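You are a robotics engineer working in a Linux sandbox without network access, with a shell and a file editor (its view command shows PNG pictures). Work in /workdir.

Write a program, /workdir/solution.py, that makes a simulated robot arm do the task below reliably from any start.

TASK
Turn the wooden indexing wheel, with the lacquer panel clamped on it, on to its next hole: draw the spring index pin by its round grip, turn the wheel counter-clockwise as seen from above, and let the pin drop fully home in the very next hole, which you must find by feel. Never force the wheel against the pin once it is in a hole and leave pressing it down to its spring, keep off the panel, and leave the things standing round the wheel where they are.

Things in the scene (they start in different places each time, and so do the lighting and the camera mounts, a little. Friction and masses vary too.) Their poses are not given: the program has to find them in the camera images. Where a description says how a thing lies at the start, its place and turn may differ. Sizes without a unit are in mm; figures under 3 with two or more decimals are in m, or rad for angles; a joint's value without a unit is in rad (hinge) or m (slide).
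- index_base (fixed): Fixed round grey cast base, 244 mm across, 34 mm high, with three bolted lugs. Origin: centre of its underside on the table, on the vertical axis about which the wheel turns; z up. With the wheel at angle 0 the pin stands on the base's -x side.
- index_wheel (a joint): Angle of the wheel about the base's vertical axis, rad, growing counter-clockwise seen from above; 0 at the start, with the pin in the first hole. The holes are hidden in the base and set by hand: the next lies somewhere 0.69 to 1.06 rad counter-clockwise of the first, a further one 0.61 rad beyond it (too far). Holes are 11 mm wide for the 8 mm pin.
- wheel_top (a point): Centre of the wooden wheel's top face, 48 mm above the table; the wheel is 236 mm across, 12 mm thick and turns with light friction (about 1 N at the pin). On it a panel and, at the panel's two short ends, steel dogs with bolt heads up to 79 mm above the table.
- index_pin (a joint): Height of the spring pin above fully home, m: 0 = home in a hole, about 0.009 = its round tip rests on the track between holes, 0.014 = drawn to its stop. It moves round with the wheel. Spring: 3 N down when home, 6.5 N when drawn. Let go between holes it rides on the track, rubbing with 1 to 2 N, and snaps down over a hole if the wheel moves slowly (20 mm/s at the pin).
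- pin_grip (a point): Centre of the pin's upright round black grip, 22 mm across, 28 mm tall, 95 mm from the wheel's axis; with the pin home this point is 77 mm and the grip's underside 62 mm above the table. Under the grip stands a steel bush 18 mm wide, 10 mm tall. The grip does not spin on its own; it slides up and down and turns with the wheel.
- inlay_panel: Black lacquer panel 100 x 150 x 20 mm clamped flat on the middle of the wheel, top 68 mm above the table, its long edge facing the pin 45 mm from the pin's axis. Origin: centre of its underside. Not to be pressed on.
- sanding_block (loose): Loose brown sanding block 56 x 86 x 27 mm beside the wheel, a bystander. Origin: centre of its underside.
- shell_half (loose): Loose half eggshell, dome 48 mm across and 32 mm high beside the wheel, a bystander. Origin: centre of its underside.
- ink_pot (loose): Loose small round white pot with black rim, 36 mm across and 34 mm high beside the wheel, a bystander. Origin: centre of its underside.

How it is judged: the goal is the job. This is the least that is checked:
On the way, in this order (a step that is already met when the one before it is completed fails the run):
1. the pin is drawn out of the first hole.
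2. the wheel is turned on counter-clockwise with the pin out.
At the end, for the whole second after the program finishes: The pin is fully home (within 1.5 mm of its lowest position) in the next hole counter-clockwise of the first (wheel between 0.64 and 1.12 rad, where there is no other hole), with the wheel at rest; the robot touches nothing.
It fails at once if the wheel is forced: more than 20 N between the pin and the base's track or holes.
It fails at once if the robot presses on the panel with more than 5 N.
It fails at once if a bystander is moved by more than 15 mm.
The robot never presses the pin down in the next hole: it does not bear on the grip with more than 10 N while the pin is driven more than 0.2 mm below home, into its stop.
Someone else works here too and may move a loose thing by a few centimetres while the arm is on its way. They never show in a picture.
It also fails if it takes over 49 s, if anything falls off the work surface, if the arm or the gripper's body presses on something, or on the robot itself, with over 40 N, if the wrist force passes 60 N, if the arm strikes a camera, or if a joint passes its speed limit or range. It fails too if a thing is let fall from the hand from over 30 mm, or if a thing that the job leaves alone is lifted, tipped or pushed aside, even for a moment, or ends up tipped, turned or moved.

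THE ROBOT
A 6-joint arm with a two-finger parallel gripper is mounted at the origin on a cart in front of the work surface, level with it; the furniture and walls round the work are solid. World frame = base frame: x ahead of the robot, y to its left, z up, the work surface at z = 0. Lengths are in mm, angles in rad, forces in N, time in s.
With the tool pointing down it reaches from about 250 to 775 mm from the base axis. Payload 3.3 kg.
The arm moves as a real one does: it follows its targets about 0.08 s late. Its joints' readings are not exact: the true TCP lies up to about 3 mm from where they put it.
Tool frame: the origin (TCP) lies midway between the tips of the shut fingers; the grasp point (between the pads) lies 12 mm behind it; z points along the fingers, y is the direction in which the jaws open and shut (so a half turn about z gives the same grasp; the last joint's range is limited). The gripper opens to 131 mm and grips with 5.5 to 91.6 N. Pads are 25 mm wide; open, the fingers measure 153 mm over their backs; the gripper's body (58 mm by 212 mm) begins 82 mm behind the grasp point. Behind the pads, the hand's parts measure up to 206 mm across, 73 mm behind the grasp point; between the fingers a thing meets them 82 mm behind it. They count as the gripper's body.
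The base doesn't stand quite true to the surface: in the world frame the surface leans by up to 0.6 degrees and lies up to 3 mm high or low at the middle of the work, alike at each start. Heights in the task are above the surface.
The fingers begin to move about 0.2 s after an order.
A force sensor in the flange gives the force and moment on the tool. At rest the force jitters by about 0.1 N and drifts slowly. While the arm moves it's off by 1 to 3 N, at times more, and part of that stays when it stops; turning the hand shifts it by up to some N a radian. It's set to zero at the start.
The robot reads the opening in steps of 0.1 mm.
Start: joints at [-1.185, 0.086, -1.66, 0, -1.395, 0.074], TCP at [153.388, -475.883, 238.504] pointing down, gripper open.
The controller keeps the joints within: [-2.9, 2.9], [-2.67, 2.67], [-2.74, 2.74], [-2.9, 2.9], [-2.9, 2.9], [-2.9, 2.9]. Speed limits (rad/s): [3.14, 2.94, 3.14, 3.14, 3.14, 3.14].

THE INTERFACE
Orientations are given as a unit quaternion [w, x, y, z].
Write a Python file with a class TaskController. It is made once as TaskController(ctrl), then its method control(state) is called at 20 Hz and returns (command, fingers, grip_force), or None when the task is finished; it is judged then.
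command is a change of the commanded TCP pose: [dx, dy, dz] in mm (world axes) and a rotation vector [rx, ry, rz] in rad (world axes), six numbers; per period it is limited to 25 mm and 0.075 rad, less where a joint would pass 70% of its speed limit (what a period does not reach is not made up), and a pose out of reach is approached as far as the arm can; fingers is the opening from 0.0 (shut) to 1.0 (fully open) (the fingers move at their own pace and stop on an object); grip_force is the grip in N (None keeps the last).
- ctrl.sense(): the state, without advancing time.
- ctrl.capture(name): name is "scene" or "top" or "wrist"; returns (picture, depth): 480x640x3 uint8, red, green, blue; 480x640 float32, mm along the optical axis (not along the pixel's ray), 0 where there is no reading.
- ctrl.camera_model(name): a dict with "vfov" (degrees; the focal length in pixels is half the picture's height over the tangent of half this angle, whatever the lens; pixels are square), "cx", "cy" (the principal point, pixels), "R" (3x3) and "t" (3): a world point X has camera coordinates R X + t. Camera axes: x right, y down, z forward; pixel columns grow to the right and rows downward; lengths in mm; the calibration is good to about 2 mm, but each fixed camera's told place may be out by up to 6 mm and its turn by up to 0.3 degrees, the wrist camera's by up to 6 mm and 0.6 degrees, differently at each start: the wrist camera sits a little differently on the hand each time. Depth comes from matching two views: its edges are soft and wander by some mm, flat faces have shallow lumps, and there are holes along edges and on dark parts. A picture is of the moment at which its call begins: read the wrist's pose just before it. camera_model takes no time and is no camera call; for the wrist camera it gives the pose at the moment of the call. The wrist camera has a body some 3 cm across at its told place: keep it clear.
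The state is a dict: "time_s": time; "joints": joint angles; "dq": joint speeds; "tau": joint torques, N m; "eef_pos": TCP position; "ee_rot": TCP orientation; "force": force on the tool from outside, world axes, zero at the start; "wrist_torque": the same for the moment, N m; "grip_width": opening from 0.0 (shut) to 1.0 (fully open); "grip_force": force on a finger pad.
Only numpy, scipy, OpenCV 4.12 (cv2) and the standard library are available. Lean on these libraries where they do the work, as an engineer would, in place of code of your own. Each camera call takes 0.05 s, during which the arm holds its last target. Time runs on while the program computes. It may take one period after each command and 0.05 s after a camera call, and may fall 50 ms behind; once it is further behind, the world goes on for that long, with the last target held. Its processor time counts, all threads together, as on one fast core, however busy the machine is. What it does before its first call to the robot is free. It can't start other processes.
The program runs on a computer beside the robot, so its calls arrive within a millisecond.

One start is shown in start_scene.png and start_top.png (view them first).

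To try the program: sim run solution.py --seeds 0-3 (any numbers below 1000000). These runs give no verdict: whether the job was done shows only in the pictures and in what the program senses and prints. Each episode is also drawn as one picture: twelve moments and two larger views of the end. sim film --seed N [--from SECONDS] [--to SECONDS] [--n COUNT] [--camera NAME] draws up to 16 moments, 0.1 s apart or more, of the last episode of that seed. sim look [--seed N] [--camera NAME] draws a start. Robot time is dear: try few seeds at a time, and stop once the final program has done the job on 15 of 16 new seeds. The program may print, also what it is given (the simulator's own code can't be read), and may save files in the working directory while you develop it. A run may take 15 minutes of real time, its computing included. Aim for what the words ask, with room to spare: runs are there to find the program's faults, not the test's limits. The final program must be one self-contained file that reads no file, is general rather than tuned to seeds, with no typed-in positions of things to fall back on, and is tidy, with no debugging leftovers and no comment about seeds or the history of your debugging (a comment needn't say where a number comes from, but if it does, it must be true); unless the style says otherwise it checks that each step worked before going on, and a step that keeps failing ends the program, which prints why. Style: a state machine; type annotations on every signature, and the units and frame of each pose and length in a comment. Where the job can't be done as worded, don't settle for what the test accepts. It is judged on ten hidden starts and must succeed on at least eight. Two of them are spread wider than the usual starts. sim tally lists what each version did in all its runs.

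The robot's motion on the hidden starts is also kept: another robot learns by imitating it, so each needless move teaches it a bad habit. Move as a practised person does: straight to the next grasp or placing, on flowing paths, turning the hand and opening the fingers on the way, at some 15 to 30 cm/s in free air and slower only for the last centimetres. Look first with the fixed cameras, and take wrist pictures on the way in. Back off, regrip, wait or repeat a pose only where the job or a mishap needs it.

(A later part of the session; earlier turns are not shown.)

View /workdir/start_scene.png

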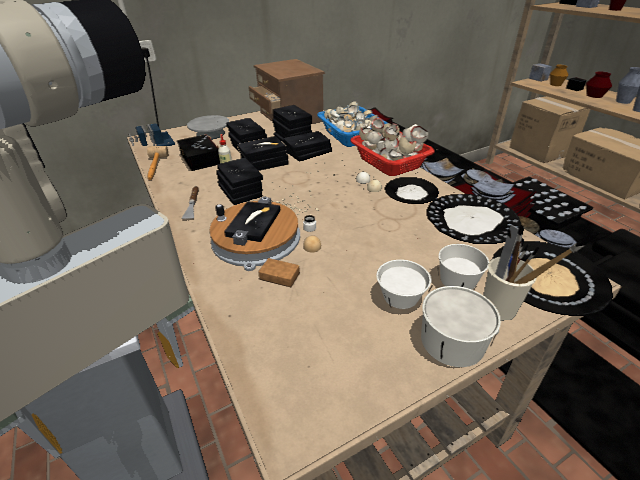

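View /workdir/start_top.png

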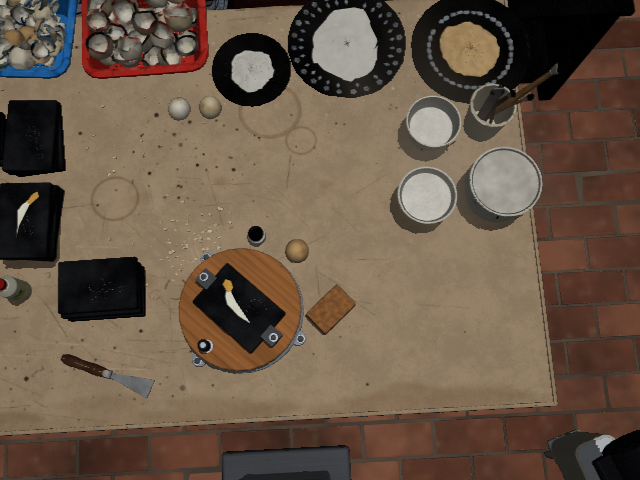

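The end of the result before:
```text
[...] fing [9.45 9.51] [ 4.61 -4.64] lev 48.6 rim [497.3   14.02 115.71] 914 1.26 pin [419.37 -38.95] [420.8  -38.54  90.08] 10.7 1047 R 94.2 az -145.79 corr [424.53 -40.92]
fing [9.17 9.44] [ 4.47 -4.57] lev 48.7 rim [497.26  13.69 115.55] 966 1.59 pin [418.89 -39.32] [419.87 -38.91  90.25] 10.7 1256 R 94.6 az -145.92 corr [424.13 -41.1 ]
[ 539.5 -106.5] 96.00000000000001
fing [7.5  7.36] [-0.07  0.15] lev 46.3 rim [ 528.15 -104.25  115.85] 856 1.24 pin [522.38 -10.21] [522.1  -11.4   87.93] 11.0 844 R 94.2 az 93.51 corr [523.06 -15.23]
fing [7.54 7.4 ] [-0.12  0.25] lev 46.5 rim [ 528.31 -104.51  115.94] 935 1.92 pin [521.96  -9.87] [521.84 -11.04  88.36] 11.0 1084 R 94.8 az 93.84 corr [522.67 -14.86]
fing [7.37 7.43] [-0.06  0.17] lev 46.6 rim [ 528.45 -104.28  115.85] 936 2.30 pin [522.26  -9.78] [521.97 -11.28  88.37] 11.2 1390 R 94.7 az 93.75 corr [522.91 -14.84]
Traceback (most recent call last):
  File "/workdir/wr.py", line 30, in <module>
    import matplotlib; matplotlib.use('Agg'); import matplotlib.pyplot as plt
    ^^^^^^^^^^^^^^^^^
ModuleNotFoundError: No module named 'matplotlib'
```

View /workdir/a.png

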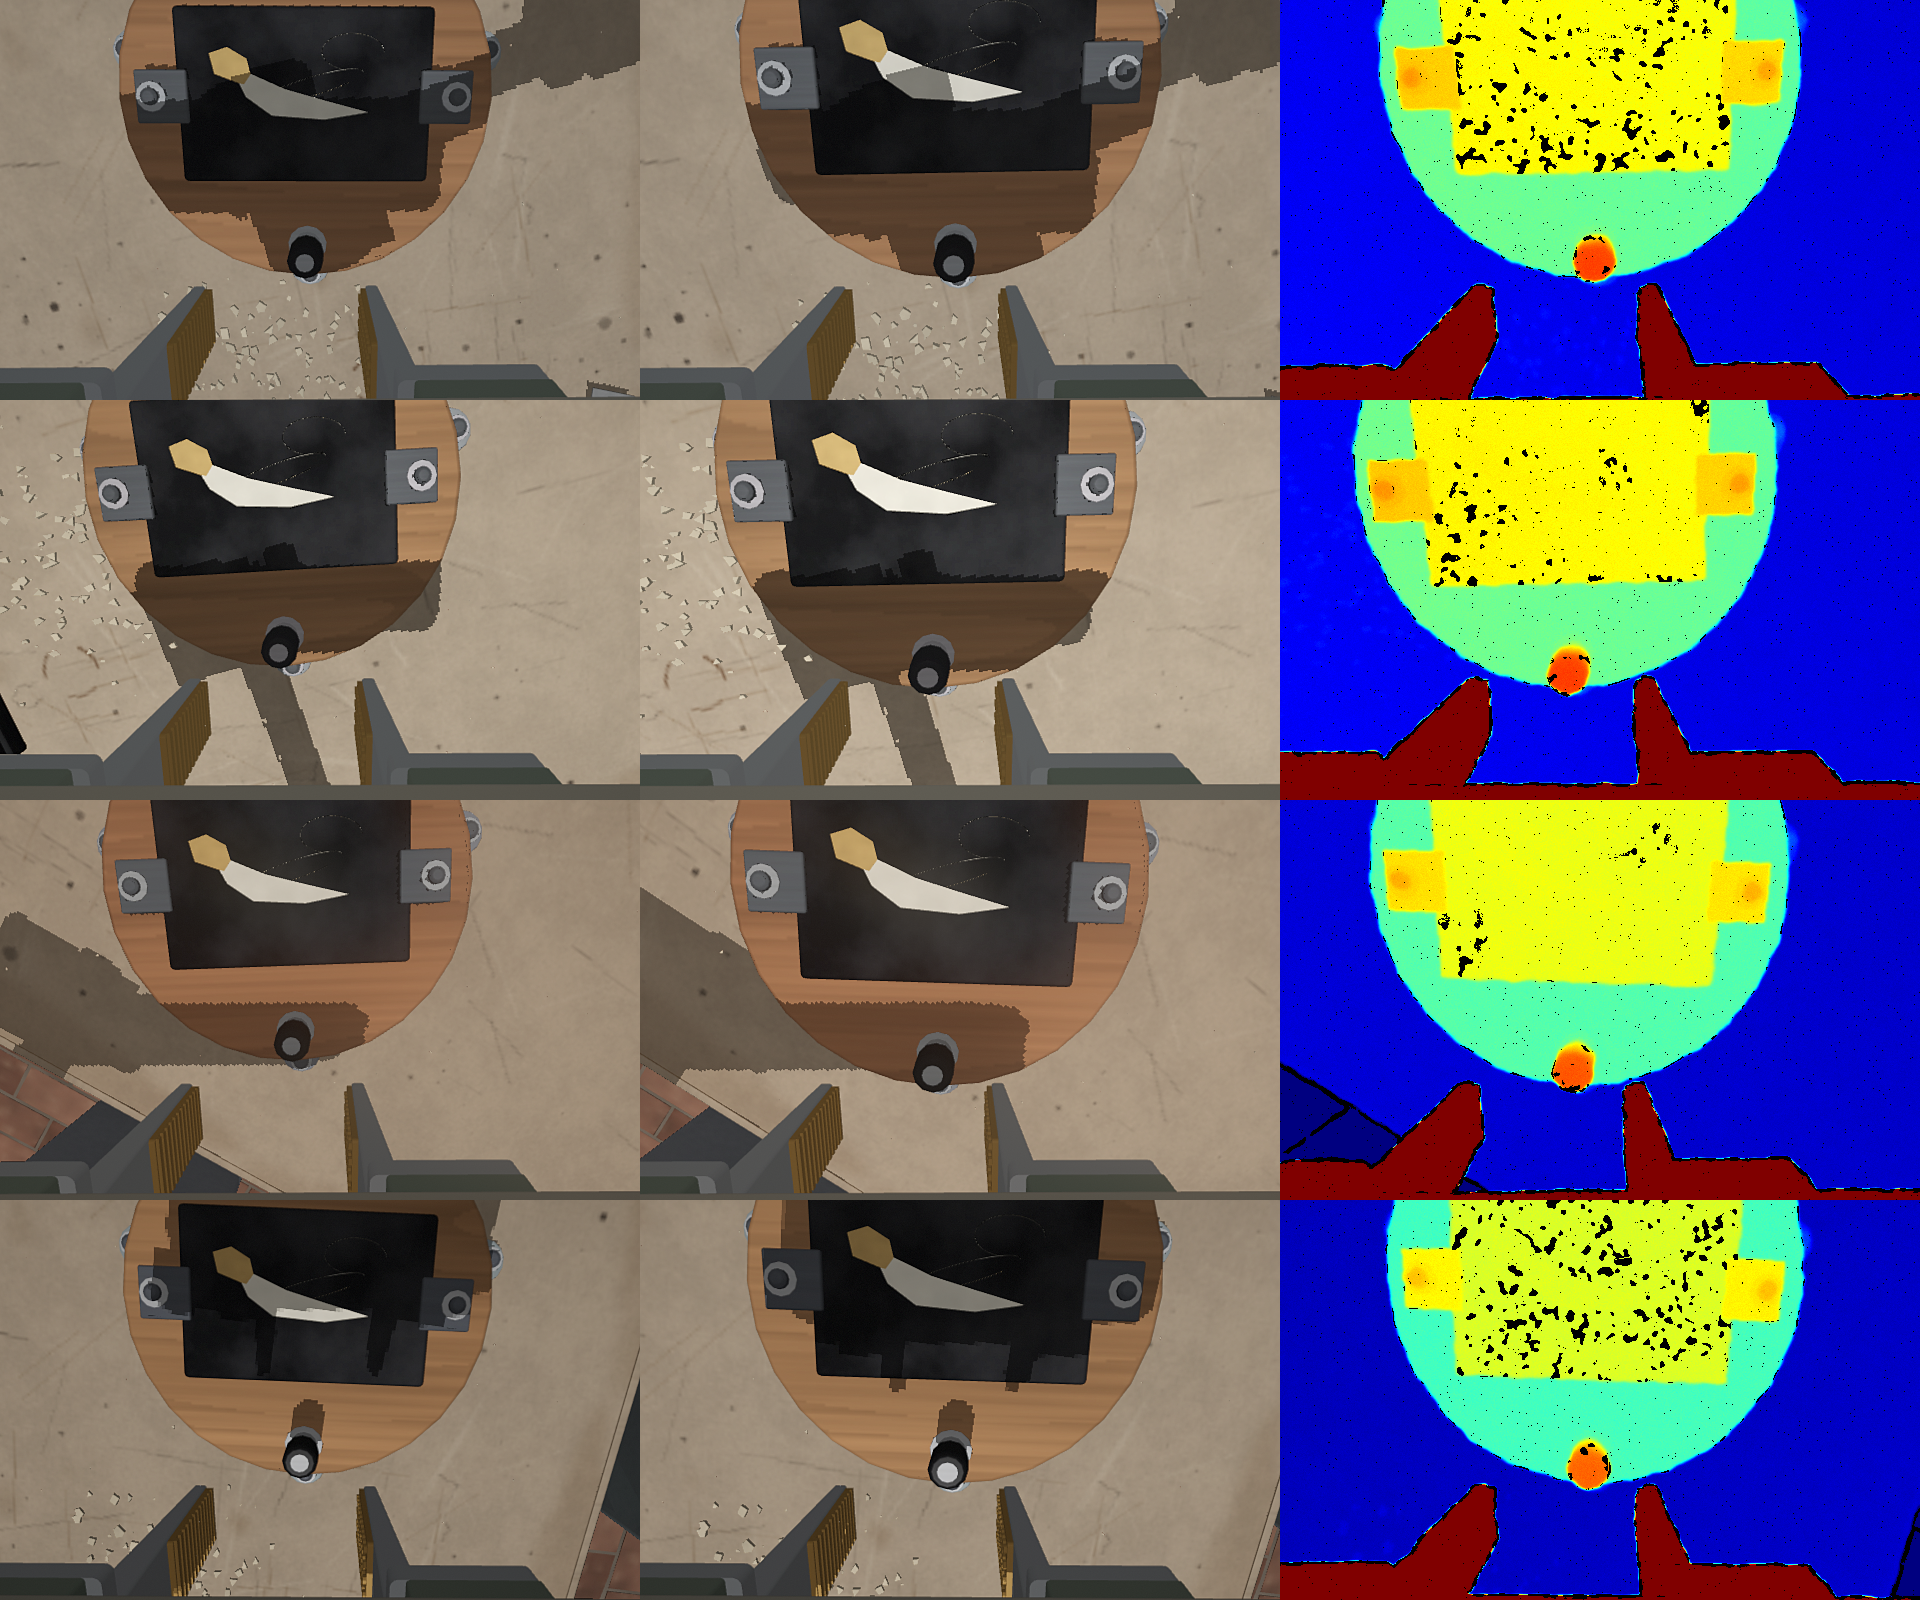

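```bash
cd /workdir; (sed '/^if __name__/,$d' base.py; cat <<'E'
import pickle,time
from scipy.interpolate import BPoly
def cloud(m,d):
    f=240/np.tan(np.radians(m['vfov'])/2)
    v,u=np.mgrid[:480,:640]
    P=np.dstack([(u-m['cx'])/f*d,(v-m['cy'])/f*d,d])
    return (P-m['t'])@m['R']
def fit(st,m,d,c0):
    W=cloud(m,d);R=Rotation.from_quat(st['ee_rot'],scalar_first=True).as_matrix();ok=d>0
    T=(W[ok&(d<230)]-st['eef_pos'])@R;half=st['grip_width']*131/2
    ys=[];xs=[]
    for s in(-1,1):
        F=T[(T[:,2]>-32)&(T[:,2]<-10)&(abs(T[:,1]*s-half-3)<14)&(abs(T[:,0])<30)]
        x=np.percentile(F[:,0],90);xs.append(x)
        I=F[(F[:,0]<x-4)&(F[:,0]>x-20)];ys.append(np.percentile(I[:,1]*s,30)-half)
    r=np.hypot(*(W[...,:2]-c0).transpose(2,0,1));z=W[...,2]
    lev=np.median(z[ok&(r<110)&(z>35)&(z<60)])
    eye=-m['R'].T@m['t']
    out=(ok&(z<lev-10)).astype('u1');top=ok&(abs(z-lev)<10)&(r<140)
    e=top&(cv2.dilate(out,np.ones((3,3)))>0)
    E=W[e];E=eye+(E-eye)*((lev-eye[2])/(E[:,2]-eye[2]))[:,None]
    f=least_squares(lambda p:np.hypot(*(E[:,:2]-p[:2]).T)-p[2],[*c0,118],loss='soft_l1',f_scale=.7)
    c=f.x[:2];r=np.hypot(*(W[...,:2]-c).transpose(2,0,1))
    P=W[ok&(z>lev+37)&(z<lev+50)&(abs(r-95)<18)]
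    pm=np.median(P,0);P=P[np.hypot(*(P[:,:2]-pm[:2]).T)<16]
    pc,pr=cv2.minEnclosingCircle(P[:,:2].astype('f4'));pc=np.array(pc)
    off=R@[np.mean(xs)-12,(ys[1]-ys[0])/2,0]
    return c-off[:2],np.arctan2(*(pc-c)[::-1]),lev
def down(yaw): return Rotation.from_euler('z',yaw)*Rotation.from_euler('x',np.pi)
def ss(u): u=min(u,1);return u*u*(3-2*u)
class TaskController:
    def __init__(s,c): s.c=c;s.g=s.run();s.log=[];s.ph='a'
    def control(s,st):
        s.st=st
        r=next(s.g,None)
        if r is None: pickle.dump(s.log,open(f'data/f{time.time_ns()}.pkl','wb'))
        return r
    def go(s,q,y,w,f=15):
        R1=down(y);cmd=np.r_[q-s.p,(R1*s.R.inv()).as_rotvec()];s.p=q;s.R=R1
        return cmd,w/131,f
    def arc(s,th,dr,z,w,ph):
        a=s.a+th;u=np.array([np.cos(a),np.sin(a)]);t=np.array([-u[1],u[0]]);st=s.st;e=st['eef_pos'][:2]-s.cc
        s.log.append((ph,st['time_s'],th*95,(np.arctan2(e[1],e[0])-s.a+np.pi)%(2*np.pi)*95-np.pi*95,dr,np.hypot(*e)-95,z,st['eef_pos'][2]-s.z0,st['force'][:2]@u,st['force'][:2]@t,st['force'][2],st['grip_width']*131,st['grip_force']))
        s.F=np.array(s.log[-1][8:11])
        return s.go(np.r_[s.cc+(95+dr)*u,s.z0+z],a-np.pi,w)
    def run(s):
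        c,a,*_=survey(point_cloud(s.c.camera_model('top'),s.c.capture('top')[1]));a=a%(2*np.pi)
        p0=s.st['eef_pos'].copy();R=Rotation.from_quat(s.st['ee_rot'],scalar_first=True);x=R.apply([1,0,0]);y0=np.arctan2(x[1],x[0])
        y1=a-np.pi;g=np.r_[c+95*np.array([np.cos(a),np.sin(a)]),140]
        b=BPoly(np.array([p0,(p0+g)/2+[0,0,60],g+[0,0,90],g])[:,None,:],[0,1]);s.p=p0;s.R=R
        for i in range(60): yield s.go(b(ss((i+1)/60)),y0+(y1-y0)*ss(i/48),50)
        st=s.c.sense();m=s.c.camera_model('wrist');s.cc,a,lev=fit(st,m,s.c.capture('wrist')[1],c);s.a=a%(2*np.pi);s.z0=lev+18
        g1=np.r_[s.cc+95*np.array([np.cos(a),np.sin(a)]),s.z0]
        for i in range(24):
            w=ss(i/10);yield s.go(np.r_[g[:2]+(g1-g)[:2]*w,g[2]+(g1-g)[2]*ss(i/22)],y1+(s.a-np.pi-y1)*w,50)
        for i in range(4): yield s.arc(0,0,0,50,'w')
        for i in range(20): yield s.arc(0,0,0,0,'g')
        for i in range(14): yield s.arc(0,0,11.5*ss(i/10),0,'l')
        for i in range(28): yield s.arc(.55*ss(i/24),0,11.5,0,'t')
        F0=s.F.copy();z=11.5
        while s.F[2]-F0[2]<3.5 and z>5:
            z-=.1;yield s.arc(.55,0,z,0,'d')
        for i in range(6): yield s.arc(.55,0,z,0,'h')
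        th=.55
        while th<1.15 and abs(s.F[1]-F0[1])<9:
            th+=.6/95;yield s.arc(th,0,z,0,'s')
        for i in range(10): yield s.arc(th,0,z,50,'o')
E
) > probe3.py; sim run probe3.py --seeds 1-2
cat > pl.py <<'E'
import pickle,glob,sys
for f in sorted(glob.glob('data/f*.pkl'))[-int(sys.argv[1]):]:
    print(f,'\nph t s_cmd s dr_cmd dr z_cmd z Fr Ft Fz w gf')
    for r in pickle.load(open(f,'rb')): print(r[0],' '.join('%6.2f'%x for x in r[1:]))
E
python3 pl.py 2 > log.txt; head -200 log.txt
```

```bash
cd /workdir; tail -n +201 log.txt
```

```text
seed 1: ran (12.29 s, 0.19 s of it while the program computed)
  peaks (forces smoothed over 0.04 s; joint_speed as a share of its limit): {'wrist_N': 26.54, 'joint_speed': 0.27}
seed 2: ran (12.88 s, 0.13 s of it while the program computed)
  peaks (forces smoothed over 0.04 s; joint_speed as a share of its limit): {'wrist_N': 18.88, 'joint_speed': 0.33}
seed 1 drawn, picture: /workdir/pics/film_12_1.png
seed 2 drawn, picture: /workdir/pics/film_12_2.png
2 run
data/f1799217070307427468.pkl 
ph t s_cmd s dr_cmd dr z_cmd z Fr Ft Fz w gf
w   4.49   0.00  -0.01   0.00   0.39   0.00   0.15  -3.01  -4.35  -0.24  49.95   0.00
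w   4.54   0.00   0.05   0.00   0.28   0.00   0.08  -2.98  -4.02   0.24  49.95   0.00
w   4.59   0.00   0.05   0.00   0.28   0.00   0.06  -2.94  -4.13  -0.04  49.95   0.00
w   4.64   0.00   0.05   0.00   0.28   0.00   0.06  -2.87  -4.07   0.20  49.95   0.00
g   4.69   0.00   0.05   0.00   0.28   0.00   0.06  -2.75  -4.08   0.06  49.95   0.00
g   4.74   0.00   0.05   0.00   0.28   0.00   0.06  -2.97  -3.85   0.05  49.95   0.00
g   4.79   0.00   0.05   0.00   0.27   0.00   0.07  -2.89  -4.21   0.21  49.95   0.00
g   4.84   0.00   0.05   0.00   0.27   0.00   0.06  -2.84  -4.00   0.01  49.95   0.00
g   4.89   0.00   0.05   0.00   0.28   0.00   0.06  -3.05  -4.33   0.11  49.95   0.00
g   4.94   0.00   0.05   0.00   0.29   0.00   0.05  -3.30  -4.07   0.10  44.92   0.00
g   4.99   0.00   0.05   0.00   0.27   0.00   0.07  -2.68  -4.05   0.06  35.61   0.00
g   5.04   0.00   0.04   0.00   0.29   0.00   0.05  -2.87  -4.22   0.29  24.66   0.00
g   5.09   0.00   0.13   0.00   0.25   0.00   0.07  -2.20  -3.62   1.17  21.64  15.00
g   5.14   0.00   0.12   0.00   0.24   0.00   0.07  -2.32  -3.18   0.88  21.64  15.00
g   5.19   0.00   0.12   0.00   0.26   0.00   0.06  -2.24  -3.42   1.00  21.64  15.00
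g   5.24   0.00   0.12   0.00   0.24   0.00   0.07  -2.08  -3.58   0.84  21.64  15.00
g   5.29   0.00   0.12   0.00   0.25   0.00   0.08  -2.17  -3.55   0.87  21.64  15.00
g   5.34   0.00   0.11   0.00   0.26   0.00   0.06  -2.39  -3.37   0.77  21.64  15.00
g   5.39   0.00   0.12   0.00   0.25   0.00   0.08  -2.33  -3.49   0.77  21.64  15.00
g   5.44   0.00   0.10   0.00   0.25   0.00   0.07  -2.42  -3.30   1.06  21.64  15.00
g   5.49   0.00   0.12   0.00   0.24   0.00   0.07  -2.49  -3.26   0.64  21.64  15.00
g   5.54   0.00   0.10   0.00   0.25   0.00   0.06  -2.60  -3.42   1.02  21.64  15.00
g   5.59   0.00   0.12   0.00   0.24   0.00   0.08  -2.44  -3.39   0.78  21.64  15.00
g   5.64   0.00   0.12   0.00   0.25   0.00   0.08  -2.45  -3.39   0.64  21.64  15.00
l   5.69   0.00   0.12   0.00   0.24   0.00   0.07  -2.22  -3.30   0.90  21.64  15.00
l   5.74   0.00   0.11   0.00   0.24   0.32   0.07  -2.29  -3.52   0.81  21.64  15.00
l   5.79   0.00   0.10   0.00   0.26   1.20   0.06  -2.20  -3.37   0.70  21.64  15.00
l   5.84   0.00   0.09   0.00   0.27   2.48   0.05  -2.44  -3.11   0.87  21.64  15.00
l   5.89   0.00   0.11   0.00   0.24   4.05   0.15  -1.98  -3.69  -4.15  21.64  15.00
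l   5.94   0.00   0.12   0.00   0.24   5.75   0.63  -1.98  -3.82  -4.20  21.64  15.00
l   5.99   0.00  -0.02   0.00   0.39   7.45   1.59  -5.53  -2.95  -4.67  21.64  15.00
l   6.04   0.00  -0.10   0.00   0.43   9.02   3.16  -7.55  -1.87  -5.05  21.64  15.00
l   6.09   0.00  -0.17   0.00   0.41  10.30   5.28  -7.74  -2.66  -5.79  21.64  15.00
l   6.14   0.00  -0.16   0.00   0.39  11.18   7.46  -6.84  -3.37  -6.04  21.64  15.00
l   6.19   0.00  -0.15   0.00   0.37  11.50   9.31  -6.31  -3.97  -6.48  21.64  15.00
l   6.24   0.00  -0.13   0.00   0.35  11.50  10.65  -5.79  -4.22  -6.05  21.64  15.00
l   6.29   0.00  -0.12   0.00   0.34  11.50  11.39  -5.55  -4.31  -6.66  21.64  15.00
l   6.34   0.00  -0.14   0.00   0.36  11.50  11.59  -5.31  -4.64  -6.83  21.64  15.00
t   6.39   0.00  -0.14   0.00   0.36  11.50  11.62  -5.26  -4.43  -6.80  21.64  15.00
t   6.44   0.26  -0.14   0.00   0.35  11.50  11.66  -5.37  -4.45  -7.01  21.64  15.00
t   6.49   1.03  -0.12   0.00   0.34  11.50  11.72  -4.95  -4.52  -7.17  21.64  15.00
t   6.54   2.25  -0.07   0.00   0.32  11.50  11.86  -4.68  -5.07  -7.18  21.64  15.00
t   6.59   3.87   0.45   0.00   0.26  11.50  12.20  -3.74  -4.40  -7.39  21.64  15.00
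t   6.64   5.86   1.49   0.00   0.22  11.50  12.83  -2.31  -4.33  -6.90  21.64  15.00
t   6.69   8.16   3.01   0.00   0.22  11.50  13.36  -1.15  -4.39  -6.10  21.64  15.00
t   6.74  10.74   4.89   0.00   0.20  11.50  13.63  -1.52  -3.95  -6.40  21.64  15.00
t   6.79  13.55   7.08   0.00   0.21  11.50  13.71  -2.12  -4.91  -7.93  21.64  15.00
t   6.84  16.53   9.56   0.00   0.23  11.50  13.69  -2.87  -5.31  -8.42  21.64  15.00
t   6.89  19.65  12.27   0.00   0.23  11.50  13.67  -2.24  -4.11  -7.42  21.64  15.00
t   6.94  22.87  15.20   0.00   0.22  11.50  13.66  -3.08  -5.40  -6.65  21.64  15.00
t   6.99  26.13  18.28   0.00   0.23  11.50  13.65  -2.97  -4.54  -7.17  21.64  15.00
t   7.04  29.38  21.48   0.00   0.24  11.50  13.66  -3.81  -4.51  -7.33  21.64  15.00
t   7.09  32.60  24.71   0.00   0.23  11.50  13.66  -3.50  -5.02  -7.05  21.64  15.00
t   7.14  35.72  28.00   0.00   0.26  11.50  13.67  -4.13  -5.25  -6.79  21.64  15.00
t   7.19  38.70  31.23   0.00   0.26  11.50  13.65  -3.66  -5.23  -7.33  21.64  15.00
t   7.24  41.51  34.40   0.00   0.27  11.50  13.65  -3.02  -4.50  -7.86  21.64  15.00
t   7.29  44.09  37.46   0.00   0.27  11.50  13.64  -2.62  -3.90  -7.23  21.64  15.00
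t   7.34  46.39  40.35   0.00   0.28  11.50  13.64  -3.28  -5.10  -6.88  21.64  15.00
t   7.39  48.38  43.02   0.00   0.30  11.50  13.61  -2.95  -4.56  -7.16  21.64  15.00
t   7.44  50.00  45.46   0.00   0.30  11.50  13.61  -4.11  -4.99  -6.37  21.64  15.00
t   7.49  51.22  47.60   0.00   0.30  11.50  13.60  -3.74  -4.27  -6.29  21.64  15.00
t   7.54  51.99  49.37   0.00   0.32  11.50  13.57  -3.53  -5.02  -6.77  21.64  15.00
t   7.59  52.25  50.78   0.00   0.33  11.50  13.54  -3.61  -4.65  -7.14  21.64  15.00
t   7.64  52.25  51.77   0.00   0.31  11.50  13.43  -3.04  -4.51  -6.61  21.64  15.00
t   7.69  52.25  52.27   0.00   0.29  11.50  13.22  -2.93  -4.34  -6.82  21.64  15.00
t   7.74  52.25  52.31   0.00   0.31  11.50  12.95  -3.39  -3.92  -6.13  21.64  15.00
d   7.79  52.25  52.29   0.00   0.32  11.40  12.79  -3.67  -2.83  -6.32  21.64  15.00
d   7.84  52.25  52.25   0.00   0.34  11.30  12.69  -4.33  -2.35  -6.33  21.64  15.00
d   7.89  52.25  52.20   0.00   0.36  11.20  12.57  -4.37  -1.91  -6.42  21.64  15.00
d   7.94  52.25  52.16   0.00   0.37  11.10  12.39  -4.77  -1.66  -6.07  21.64  15.00
d   7.99  52.25  52.14   0.00   0.38  11.00  12.25  -5.00  -1.94  -5.83  21.64  15.00
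d   8.04  52.25  52.13   0.00   0.37  10.90  12.09  -4.66  -1.85  -6.16  21.64  15.00
d   8.09  52.25  52.09   0.00   0.38  10.80  11.93  -5.23  -1.74  -5.89  21.64  15.00
d   8.14  52.25  52.02   0.00   0.39  10.70  11.76  -5.83  -1.54  -5.86  21.64  15.00
d   8.19  52.25  51.98   0.00   0.41  10.60  11.64  -6.33  -1.72  -6.10  21.64  15.00
d   8.24  52.25  51.98   0.00   0.41  10.50  11.52  -5.95  -2.53  -5.99  21.64  15.00
d   8.29  52.25  52.00   0.00   0.40  10.40  11.42  -5.72  -3.44  -5.74  21.64  15.00
d   8.34  52.25  52.04   0.00   0.39  10.30  11.31  -5.25  -3.41  -5.93  21.64  15.00
d   8.39  52.25  52.13   0.00   0.37  10.20  11.20  -4.47  -3.83  -5.76  21.64  15.00
d   8.44  52.25  52.26   0.00   0.34  10.10  11.13  -3.90  -4.38  -6.05  21.64  15.00
d   8.49  52.25  52.33   0.00   0.31  10.00  11.05  -3.44  -4.19  -6.08  21.64  15.00
d   8.54  52.25  52.43   0.00   0.29   9.90  10.98  -2.71  -4.71  -6.05  21.64  15.00
d   8.59  52.25  52.50   0.00   0.27   9.80  10.89  -2.09  -4.71  -5.94  21.64  15.00
d   8.64  52.25  52.61   0.00   0.25   9.70  10.85  -1.40  -5.06  -5.78  21.64  15.00
d   8.69  52.25  52.67   0.00   0.23   9.60  10.76  -0.80  -5.10  -5.97  21.64  15.00
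d   8.74  52.25  52.75   0.00   0.21   9.50  10.71  -0.34  -5.12  -5.91  21.64  15.00
d   8.79  52.25  52.81   0.00   0.19   9.40  10.63  -0.20  -5.38  -5.85  21.64  15.00
d   8.84  52.25  52.88   0.00   0.18   9.30  10.57   0.59  -5.40  -5.67  21.64  15.00
d   8.89  52.25  52.92   0.00   0.17   9.20  10.50   1.02  -5.40  -5.76  21.64  15.00
d   8.94  52.25  52.94   0.00   0.16   9.10  10.44   1.16  -5.79  -5.69  21.64  15.00
d   8.99  52.25  52.95   0.00   0.17   9.00  10.36   0.96  -5.74  -5.89  21.64  15.00
d   9.04  52.25  52.98   0.00   0.16   8.90  10.29   1.35  -5.72  -5.91  21.64  15.00
d   9.09  52.25  53.01   0.00   0.13   8.80  10.24   1.55  -5.74  -5.86  21.64  15.00
d   9.14  52.25  53.03   0.00   0.15   8.70  10.16   1.50  -5.69  -5.62  21.64  15.00
d   9.19  52.25  53.06   0.00   0.13   8.60  10.10   1.88  -5.71  -5.60  21.64  15.00
d   9.24  52.25  53.08   0.00   0.13   8.50  10.02   1.92  -5.95  -5.67  21.64  15.00
d   9.29  52.25  53.12   0.00   0.12   8.40   9.97   1.83  -6.24  -5.62  21.64  15.00
d   9.34  52.25  53.13   0.00   0.12   8.30   9.89   2.49  -6.08  -5.66  21.64  15.00
d   9.39  52.25  53.15   0.00   0.12   8.20   9.83   2.43  -6.00  -5.59  21.64  15.00
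d   9.44  52.25  53.14   0.00   0.11   8.10   9.69   2.48  -5.77  -5.53  21.64  15.00
d   9.49  52.25  53.15   0.00   0.11   8.00   9.55   2.22  -5.51  -5.72  21.64  15.00
d   9.54  52.25  53.15   0.00   0.13   7.90   9.44   2.18  -5.36  -5.63  21.64  15.00
d   9.59  52.25  53.15   0.00   0.11   7.80   9.36   2.27  -5.46  -5.28  21.64  15.00
d   9.64  52.25  53.15   0.00   0.12   7.70   9.28   2.40  -5.41  -5.00  21.64  15.00
d   9.69  52.25  53.16   0.00   0.12   7.60   9.20   2.15  -5.49  -4.41  21.64  15.00
d   9.74  52.25  53.17   0.00   0.11   7.50   9.16   2.38  -5.73  -3.44  21.64  15.00
d   9.79  52.25  53.17   0.00   0.11   7.40   9.10   2.54  -5.96  -3.22  21.64  15.00
d   9.84  52.25  53.17   0.00   0.13   7.30   9.04   2.56  -6.25  -2.61  21.64  15.00
h   9.89  52.25  53.18   0.00   0.10   7.30   9.00   2.67  -6.14  -2.16  21.64  15.00
h   9.94  52.25  53.20   0.00   0.10   7.30   8.98   2.73  -6.67  -1.83  21.64  15.00
h   9.99  52.25  53.20   0.00   0.09   7.30   8.96   3.00  -6.77  -1.78  21.64  15.00
h  10.04  52.25  53.20   0.00   0.10   7.30   8.95   3.02  -6.38  -1.73  21.64  15.00
h  10.09  52.25  53.20   0.00   0.11   7.30   8.96   2.73  -6.57  -1.68  21.64  15.00
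h  10.14  52.25  53.21   0.00   0.11   7.30   8.96   2.99  -6.55  -1.71  21.64  15.00
s  10.19  52.85  53.21   0.00   0.10   7.30   8.95   2.65  -6.66  -1.86  21.64  15.00
s  10.24  53.45  53.20   0.00   0.09   7.30   8.95   2.73  -6.56  -1.09  21.64  15.00
s  10.29  54.05  53.17   0.00   0.13   7.30   8.78   2.05  -4.94   2.88  21.64  15.00
s  10.34  54.65  53.21   0.00   0.21   7.30   8.45  -0.15  -5.78  11.06  21.64  15.00
s  10.39  55.25  53.37   0.00   0.21   7.30   8.32  -0.83 -10.43  13.13  21.64  15.00
s  10.44  55.85  53.57   0.00   0.17   7.30   8.17  -2.12 -16.28  17.74  21.64  15.00
o  10.49  55.85  53.74   0.00   0.10   7.30   8.02  -2.93 -19.76  21.04  21.64  15.01
o  10.54  55.85  53.81   0.00   0.08   7.30   7.95  -3.73 -21.53  21.17  21.64  15.00
o  10.59  55.85  54.83   0.00  -0.01   7.30   7.91  -0.23  -7.93  10.24  21.64  15.00
o  10.64  55.85  55.21   0.00  -0.01   7.30   8.03  -0.81  -9.50  12.83  21.64  15.00
o  10.69  55.85  55.43   0.00  -0.02   7.30   8.15  -0.74  -7.47  11.33  21.64  15.00
o  10.74  55.85  55.77   0.00  -0.18   7.30   8.06  -4.94  -2.64   0.75  26.68   0.00
o  10.79  55.85  55.93   0.00  -0.25   7.30   7.88  -5.04  -3.59   0.32  35.99   0.00
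o  10.84  55.85  55.86   0.00  -0.19   7.30   7.72  -4.75  -3.85   0.07  44.79   0.00
o  10.89  55.85  55.79   0.00  -0.18   7.30   7.59  -5.02  -3.74  -0.01  48.19   0.00
o  10.94  55.85  55.74   0.00  -0.18   7.30   7.49  -4.97  -3.67   0.27  49.32   0.00
data/f1799217071067060970.pkl 
ph t s_cmd s dr_cmd dr z_cmd z Fr Ft Fz w gf
w   4.43   0.00   0.30   0.00  -0.21   0.00   0.11  -0.27  -0.10  -0.02  49.95   0.00
w   4.48   0.00   0.22   0.00  -0.23   0.00   0.04  -0.12  -0.19   0.89  49.95   0.00
w   4.53   0.00   0.20   0.00  -0.24   0.00   0.04   0.02  -0.24   0.71  49.95   0.00
w   4.58   0.00   0.19   0.00  -0.23   0.00   0.04  -0.03  -0.25   0.85  49.95   0.00
g   4.63   0.00   0.21   0.00  -0.23   0.00   0.02  -0.10  -0.28   0.44  49.95   0.00
g   4.68   0.00   0.19   0.00  -0.23   0.00   0.04  -0.24  -0.22   0.47  49.95   0.00
g   4.73   0.00   0.21   0.00  -0.22   0.00   0.03  -0.00  -0.32   0.76  49.95   0.00
g   4.78   0.00   0.20   0.00  -0.23   0.00   0.03  -0.05  -0.28   0.62  49.95   0.00
g   4.83   0.00   0.18   0.00  -0.23   0.00   0.04  -0.10  -0.44   0.66  49.95   0.00
g   4.88   0.00   0.22   0.00  -0.23   0.00   0.01  -0.09  -0.23   0.59  44.92   0.00
g   4.93   0.00   0.20   0.00  -0.22   0.00   0.03  -0.22  -0.39   0.66  35.61   0.00
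g   4.98   0.00   0.20   0.00  -0.24   0.00   0.03  -0.18  -0.22   0.29  24.66   0.00
g   5.03   0.00   0.03   0.00  -0.24   0.00   0.05   0.22  -0.39   0.55  21.64  15.00
g   5.08   0.00   0.04   0.00  -0.23   0.00   0.02   0.04  -1.16   0.63  21.64  15.00
g   5.13   0.00   0.04   0.00  -0.22   0.00   0.03   0.05  -1.11   0.77  21.64  15.00
g   5.18   0.00   0.04   0.00  -0.23   0.00   0.03   0.05  -1.16   0.65  21.64  15.00
g   5.23   0.00   0.03   0.00  -0.23   0.00   0.04   0.15  -1.17   0.87  21.64  15.00
g   5.28   0.00   0.04   0.00  -0.23   0.00   0.03  -0.05  -1.00   1.22  21.64  15.00
g   5.33   0.00   0.04   0.00  -0.23   0.00   0.03   0.03  -1.15   0.78  21.64  15.00
g   5.38   0.00   0.04   0.00  -0.22   0.00   0.02  -0.07  -1.12   0.69  21.64  15.00
g   5.43   0.00   0.02   0.00  -0.23   0.00   0.04   0.20  -1.17   0.98  21.64  15.00
g   5.48   0.00   0.03   0.00  -0.24   0.00   0.05   0.44  -1.15   0.81  21.64  15.00
g   5.53   0.00   0.03   0.00  -0.23   0.00   0.04   0.11  -1.11   0.98  21.64  15.00
g   5.58   0.00   0.05   0.00  -0.24   0.00   0.02   0.18  -0.99   1.13  21.64  15.00
l   5.63   0.00   0.02   0.00  -0.23   0.00   0.04   0.01  -0.97   0.94  21.64  15.00
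l   5.68   0.00   0.02   0.00  -0.24   0.32   0.05  -0.17  -1.10   0.90  21.64  15.00
l   5.73   0.00   0.05   0.00  -0.24   1.20   0.02   0.17  -1.11   0.95  21.64  15.00
l   5.78   0.00   0.01   0.00  -0.23   2.48   0.05   0.29  -1.05   1.09  21.64  15.00
l   5.83   0.00   0.01   0.00  -0.23   4.05   0.08   0.00  -1.20  -0.95  21.64  15.00
l   5.88   0.00   0.02   0.00  -0.23   5.75   0.41  -0.68  -1.41  -4.03  21.64  15.00
l   5.93   0.00   0.45   0.00  -0.22   7.45   1.29  -1.05  -2.26  -4.86  21.64  15.00
l   5.98   0.00   1.16   0.00  -0.22   9.02   2.66  -0.99  -3.21  -5.26  21.64  15.01
l   6.03   0.00   1.31   0.00  -0.20  10.30   4.62  -0.52  -2.82  -5.12  21.64  15.01
l   6.08   0.00   1.26   0.00  -0.20  11.18   6.82  -1.07  -1.47  -6.02  21.64  15.01
l   6.13   0.00   1.17   0.00  -0.20  11.50   8.77  -1.02  -1.41  -6.25  21.64  15.01
l   6.18   0.00   0.92   0.00  -0.20  11.50  10.26  -0.16  -1.09  -6.44  21.64  15.00
l   6.23   0.00   0.74   0.00  -0.22  11.50  11.14  -0.61  -1.05  -6.46  21.64  15.00
l   6.28   0.00   0.66   0.00  -0.21  11.50  11.46  -0.57  -0.84  -6.75  21.64  15.00
t   6.33   0.00   0.65   0.00  -0.20  11.50  11.49  -0.72  -1.03  -6.91  21.64  15.00
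t   6.38   0.26   0.60   0.00  -0.22  11.50  11.54  -0.60  -0.73  -6.85  21.64  15.00
t   6.43   1.03   0.57   0.00  -0.22  11.50  11.58  -0.68  -0.88  -6.69  21.64  15.00
t   6.48   2.25   0.57   0.00  -0.21  11.50  11.60  -0.40  -0.79  -7.02  21.64  15.00
t   6.53   3.87   0.48   0.00  -0.23  11.50  11.93  -0.82   0.56  -7.53  21.64  15.00
t   6.58   5.86   0.37   0.00  -0.21  11.50  12.72  -0.43   0.61  -7.73  21.64  15.01
t   6.63   8.16   1.38   0.00  -0.25  11.50  13.25   0.17   1.75  -7.16  21.64  15.00
t   6.68  10.74   3.50   0.00  -0.29  11.50  13.38   0.69   0.93  -8.06  21.64  15.00
t   6.73  13.55   6.21   0.00  -0.32  11.50  13.37  -0.40  -1.17  -7.62  21.64  15.00
t   6.78  16.53   9.18   0.00  -0.34  11.50  13.43  -1.57  -1.33  -7.70  21.64  15.01
t   6.83  19.65  12.04   0.00  -0.39  11.50  13.54  -1.95  -1.41  -6.65  21.64  15.01
t   6.88  22.87  14.80   0.00  -0.46  11.50  13.63  -2.03  -1.49  -6.14  21.64  15.01
t   6.93  26.13  17.86   0.00  -0.49  11.50  13.70  -1.97  -0.89  -6.06  21.64  15.01
t   6.98  29.38  21.04   0.00  -0.53  11.50  13.74  -3.06  -0.90  -6.39  21.64  15.01
t   7.03  32.60  24.30   0.00  -0.59  11.50  13.78  -1.68  -0.72  -7.10  21.64  15.01
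t   7.08  35.72  27.62   0.00  -0.65  11.50  13.78  -1.85  -0.51  -6.71  21.64  15.01
t   7.13  38.70  30.83   0.00  -0.70  11.50  13.85  -2.93  -1.67  -6.85  21.64  15.01
t   7.18  41.51  34.01   0.00  -0.75  11.50  13.88  -2.68  -0.44  -6.80  21.64  15.01
t   7.23  44.09  37.09   0.00  -0.79  11.50  13.88  -2.95  -0.16  -7.88  21.64  15.01
t   7.28  46.39  40.02   0.00  -0.82  11.50  13.87  -3.32   0.09  -7.11  21.64  15.01
t   7.33  48.38  42.73   0.00  -0.86  11.50  13.85  -2.48  -0.41  -9.46  21.64  15.01
t   7.38  50.00  45.18   0.00  -0.91  11.50  13.86  -3.00  -0.32  -9.22  21.64  15.01
t   7.43  51.22  47.33   0.00  -0.92  11.50  13.84  -3.95  -0.16  -8.98  21.64  15.01
t   7.48  51.99  49.13   0.00  -0.96  11.50  13.84  -3.62  -0.56  -9.88  21.64  15.01
t   7.53  52.25  50.54   0.00  -0.97  11.50  13.85  -4.02  -0.58  -9.40  21.64  15.01
t   7.58  52.25  51.41   0.00  -1.01  11.50  13.80  -2.97  -0.65  -6.51  21.64  15.01
t   7.63  52.25  51.86   0.00  -1.00  11.50  13.66  -3.05  -0.35  -7.17  21.64  15.01
t   7.68  52.25  51.95   0.00  -0.99  11.50  13.43  -3.94  -0.15  -7.09  21.64  15.00
```

```text
d   7.73  52.25  51.97   0.00  -1.00  11.40  13.24  -3.72  -0.35  -7.26  21.64  15.00
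d   7.78  52.25  51.98   0.00  -0.99  11.30  13.10  -3.78   0.00  -7.14  21.64  15.00
d   7.83  52.25  51.99   0.00  -0.98  11.20  12.95  -4.47  -0.17  -7.07  21.64  15.00
d   7.88  52.25  52.01   0.00  -0.96  11.10  12.77  -4.73  -0.04  -7.03  21.64  15.00
d   7.93  52.25  52.05   0.00  -0.96  11.00  12.63  -5.05  -0.10  -6.82  21.64  15.00
d   7.98  52.25  52.05   0.00  -0.94  10.90  12.52  -5.24  -0.45  -6.81  21.64  15.00
d   8.03  52.25  52.08   0.00  -0.95  10.80  12.41  -5.41  -0.45  -6.55  21.64  15.00
d   8.08  52.25  52.06   0.00  -0.94  10.70  12.35  -5.18  -0.42  -6.57  21.64  15.00
d   8.13  52.25  52.06   0.00  -0.96  10.60  12.32  -5.29  -0.29  -6.62  21.64  15.00
d   8.18  52.25  52.06   0.00  -0.96  10.50  12.29  -5.59  -0.10  -6.64  21.64  15.00
d   8.23  52.25  52.07   0.00  -0.96  10.40  12.25  -5.14  -0.18  -6.51  21.64  15.00
d   8.28  52.25  52.06   0.00  -0.95  10.30  12.20  -5.20  -0.21  -6.62  21.64  15.00
d   8.33  52.25  52.05   0.00  -0.95  10.20  12.16  -5.18   0.14  -6.81  21.64  15.00
d   8.38  52.25  52.05   0.00  -0.95  10.10  12.11  -5.16   0.28  -6.42  21.64  15.00
d   8.43  52.25  52.06   0.00  -0.96  10.00  12.07  -5.15   0.12  -6.55  21.64  15.00
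d   8.48  52.25  52.06   0.00  -0.96   9.90  12.03  -5.28   0.04  -6.64  21.64  15.00
d   8.53  52.25  52.05   0.00  -0.98   9.80  11.99  -4.89   0.18  -6.43  21.64  15.00
d   8.58  52.25  52.04   0.00  -0.96   9.70  11.96  -5.05   0.20  -6.81  21.64  15.00
d   8.63  52.25  52.04   0.00  -0.96   9.60  11.91  -5.17   0.47  -6.59  21.64  15.00
d   8.68  52.25  52.04   0.00  -0.98   9.50  11.87  -5.14   0.24  -6.55  21.64  15.00
d   8.73  52.25  52.03   0.00  -0.98   9.40  11.85  -5.13   0.40  -6.95  21.64  15.00
d   8.78  52.25  52.03   0.00  -0.98   9.30  11.77  -4.99   0.61  -6.75  21.64  15.00
d   8.83  52.25  52.04   0.00  -0.99   9.20  11.70  -5.22   0.76  -6.32  21.64  15.00
d   8.88  52.25  52.02   0.00  -0.98   9.10  11.62  -5.08   0.69  -6.32  21.64  15.00
d   8.93  52.25  52.03   0.00  -0.98   9.00  11.40  -5.16   0.16  -6.40  21.64  15.00
d   8.98  52.25  52.04   0.00  -0.97   8.90  11.08  -5.30   0.18  -6.26  21.64  15.00
d   9.03  52.25  52.04   0.00  -0.96   8.80  10.76  -5.06   0.30  -6.56  21.64  15.00
d   9.08  52.25  52.06   0.00  -0.96   8.70  10.56  -5.21  -0.13  -6.34  21.64  15.00
d   9.13  52.25  52.04   0.00  -0.95   8.60  10.43  -5.32   0.18  -6.35  21.64  15.00
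d   9.18  52.25  52.04   0.00  -0.97   8.50  10.35  -5.36   0.10  -6.25  21.64  15.00
d   9.23  52.25  52.04   0.00  -0.96   8.40  10.25  -5.32   0.22  -6.08  21.64  15.00
d   9.28  52.25  52.04   0.00  -0.96   8.30  10.17  -5.54   0.25  -6.20  21.64  15.00
d   9.33  52.25  52.04   0.00  -0.99   8.20  10.08  -5.30   0.35  -6.22  21.64  15.00
d   9.38  52.25  52.05   0.00  -0.95   8.10   9.97  -5.22   0.59  -5.85  21.64  15.00
d   9.43  52.25  52.05   0.00  -0.96   8.00   9.87  -4.98  -0.09  -5.81  21.64  15.00
d   9.48  52.25  52.05   0.00  -0.96   7.90   9.77  -5.01   0.45  -5.91  21.64  15.00
d   9.53  52.25  52.06   0.00  -0.95   7.80   9.67  -5.45   0.47  -5.67  21.64  15.00
d   9.58  52.25  52.05   0.00  -0.96   7.70   9.58  -5.40   0.33  -5.88  21.64  15.00
d   9.63  52.25  52.02   0.00  -0.96   7.60   9.50  -5.30   0.54  -5.70  21.64  15.00
d   9.68  52.25  52.03   0.00  -0.96   7.50   9.39  -5.30   0.26  -5.58  21.64  15.00
d   9.73  52.25  52.04   0.00  -0.95   7.40   9.28  -5.30   0.68  -5.76  21.64  15.00
d   9.78  52.25  52.03   0.00  -0.96   7.30   9.18  -5.17   0.52  -5.62  21.64  15.00
d   9.83  52.25  52.04   0.00  -0.97   7.20   9.11  -5.28   0.44  -5.58  21.64  15.00
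d   9.88  52.25  52.05   0.00  -0.95   7.10   8.98  -5.08   0.31  -5.77  21.64  15.00
d   9.93  52.25  52.03   0.00  -0.97   7.00   8.89  -5.32   0.63  -5.84  21.64  15.00
d   9.98  52.25  52.04   0.00  -0.97   6.90   8.80  -5.07   0.66  -5.65  21.64  15.00
d  10.03  52.25  52.03   0.00  -0.98   6.80   8.72  -5.00   0.58  -5.12  21.64  15.00
d  10.08  52.25  52.05   0.00  -0.96   6.70   8.60  -5.15   0.51  -4.91  21.64  15.00
d  10.13  52.25  52.03   0.00  -0.97   6.60   8.54  -5.14   0.77  -4.65  21.64  15.00
d  10.18  52.25  52.03   0.00  -0.97   6.50   8.49  -5.06   1.19  -4.09  21.64  15.00
d  10.23  52.25  52.02   0.00  -0.99   6.40   8.45  -4.82   1.25  -3.61  21.64  15.00
d  10.28  52.25  52.02   0.00  -0.99   6.30   8.36  -4.60   1.02  -2.14  21.64  15.00
h  10.33  52.25  52.02   0.00  -0.99   6.30   8.23  -4.39   1.27   0.06  21.64  15.00
h  10.38  52.25  52.02   0.00  -1.00   6.30   8.09  -3.78   1.30   3.00  21.64  15.00
h  10.43  52.25  52.02   0.00  -0.99   6.30   7.97  -4.12   1.43   5.09  21.64  15.00
h  10.48  52.25  52.02   0.00  -0.99   6.30   7.90  -4.02   1.64   6.08  21.64  15.00
h  10.53  52.25  52.03   0.00  -0.99   6.30   7.85  -3.96   1.61   6.98  21.64  14.99
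h  10.58  52.25  52.02   0.00  -0.99   6.30   7.84  -4.43   1.54   6.89  21.64  14.99
s  10.63  52.85  52.02   0.00  -0.98   6.30   7.83  -3.82   1.83   6.58  21.64  14.99
s  10.68  53.45  52.03   0.00  -0.99   6.30   7.83  -3.82   1.60   6.64  21.64  15.00
s  10.73  54.05  52.05   0.00  -0.97   6.30   7.80  -4.13   0.91   8.31  21.64  15.00
s  10.78  54.65  52.07   0.00  -0.99   6.30   7.67  -3.87   0.36  13.43  21.64  15.00
s  10.83  55.25  52.17   0.00  -1.06   6.30   7.51  -2.36  -1.24  16.87  21.64  14.99
s  10.88  55.85  52.22   0.00  -1.18   6.30   7.36  -0.83  -2.79  19.37  21.64  15.00
s  10.93  56.45  52.30   0.00  -1.31   6.30   7.32  -0.06  -5.36  18.18  21.64  15.00
s  10.98  57.05  52.37   0.00  -1.42   6.30   7.34  -0.01  -8.25  16.84  21.64  15.00
s  11.03  57.65  52.46   0.00  -1.51   6.30   7.36  -0.06  -9.75  15.62  21.64  15.00
o  11.08  57.65  52.53   0.00  -1.57   6.30   7.39  -0.79 -11.65  14.53  21.64  15.00
o  11.13  57.65  54.16   0.00  -1.30   6.30   6.64  -6.66   1.45   4.86  21.64  15.00
o  11.18  57.65  55.10   0.00  -1.27   6.30   6.15  -6.16  -6.05  13.23  21.64  14.99
o  11.23  57.65  55.16   0.00  -1.38   6.30   6.18  -6.09  -5.75   5.39  21.64  15.01
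o  11.28  57.65  55.20   0.00  -1.40   6.30   6.23  -4.21  -3.18  16.34  21.64  15.00
o  11.33  57.65  55.72   0.00  -0.93   6.30   5.78  -0.32   0.01   1.91  26.68   0.00
o  11.38  57.65  56.49   0.00  -0.35   6.30   5.11  -0.17  -0.10  -0.04  35.99   0.00
o  11.43  57.65  56.97   0.00   0.02   6.30   4.71   0.52  -0.36  -0.01  44.79   0.00
o  11.48  57.65  57.34   0.00   0.20   6.30   4.61   0.18  -0.27  -0.13  48.19   0.00
o  11.53  57.65  57.60   0.00   0.23   6.30   4.80  -0.10  -0.30  -0.18  49.32   0.00
```

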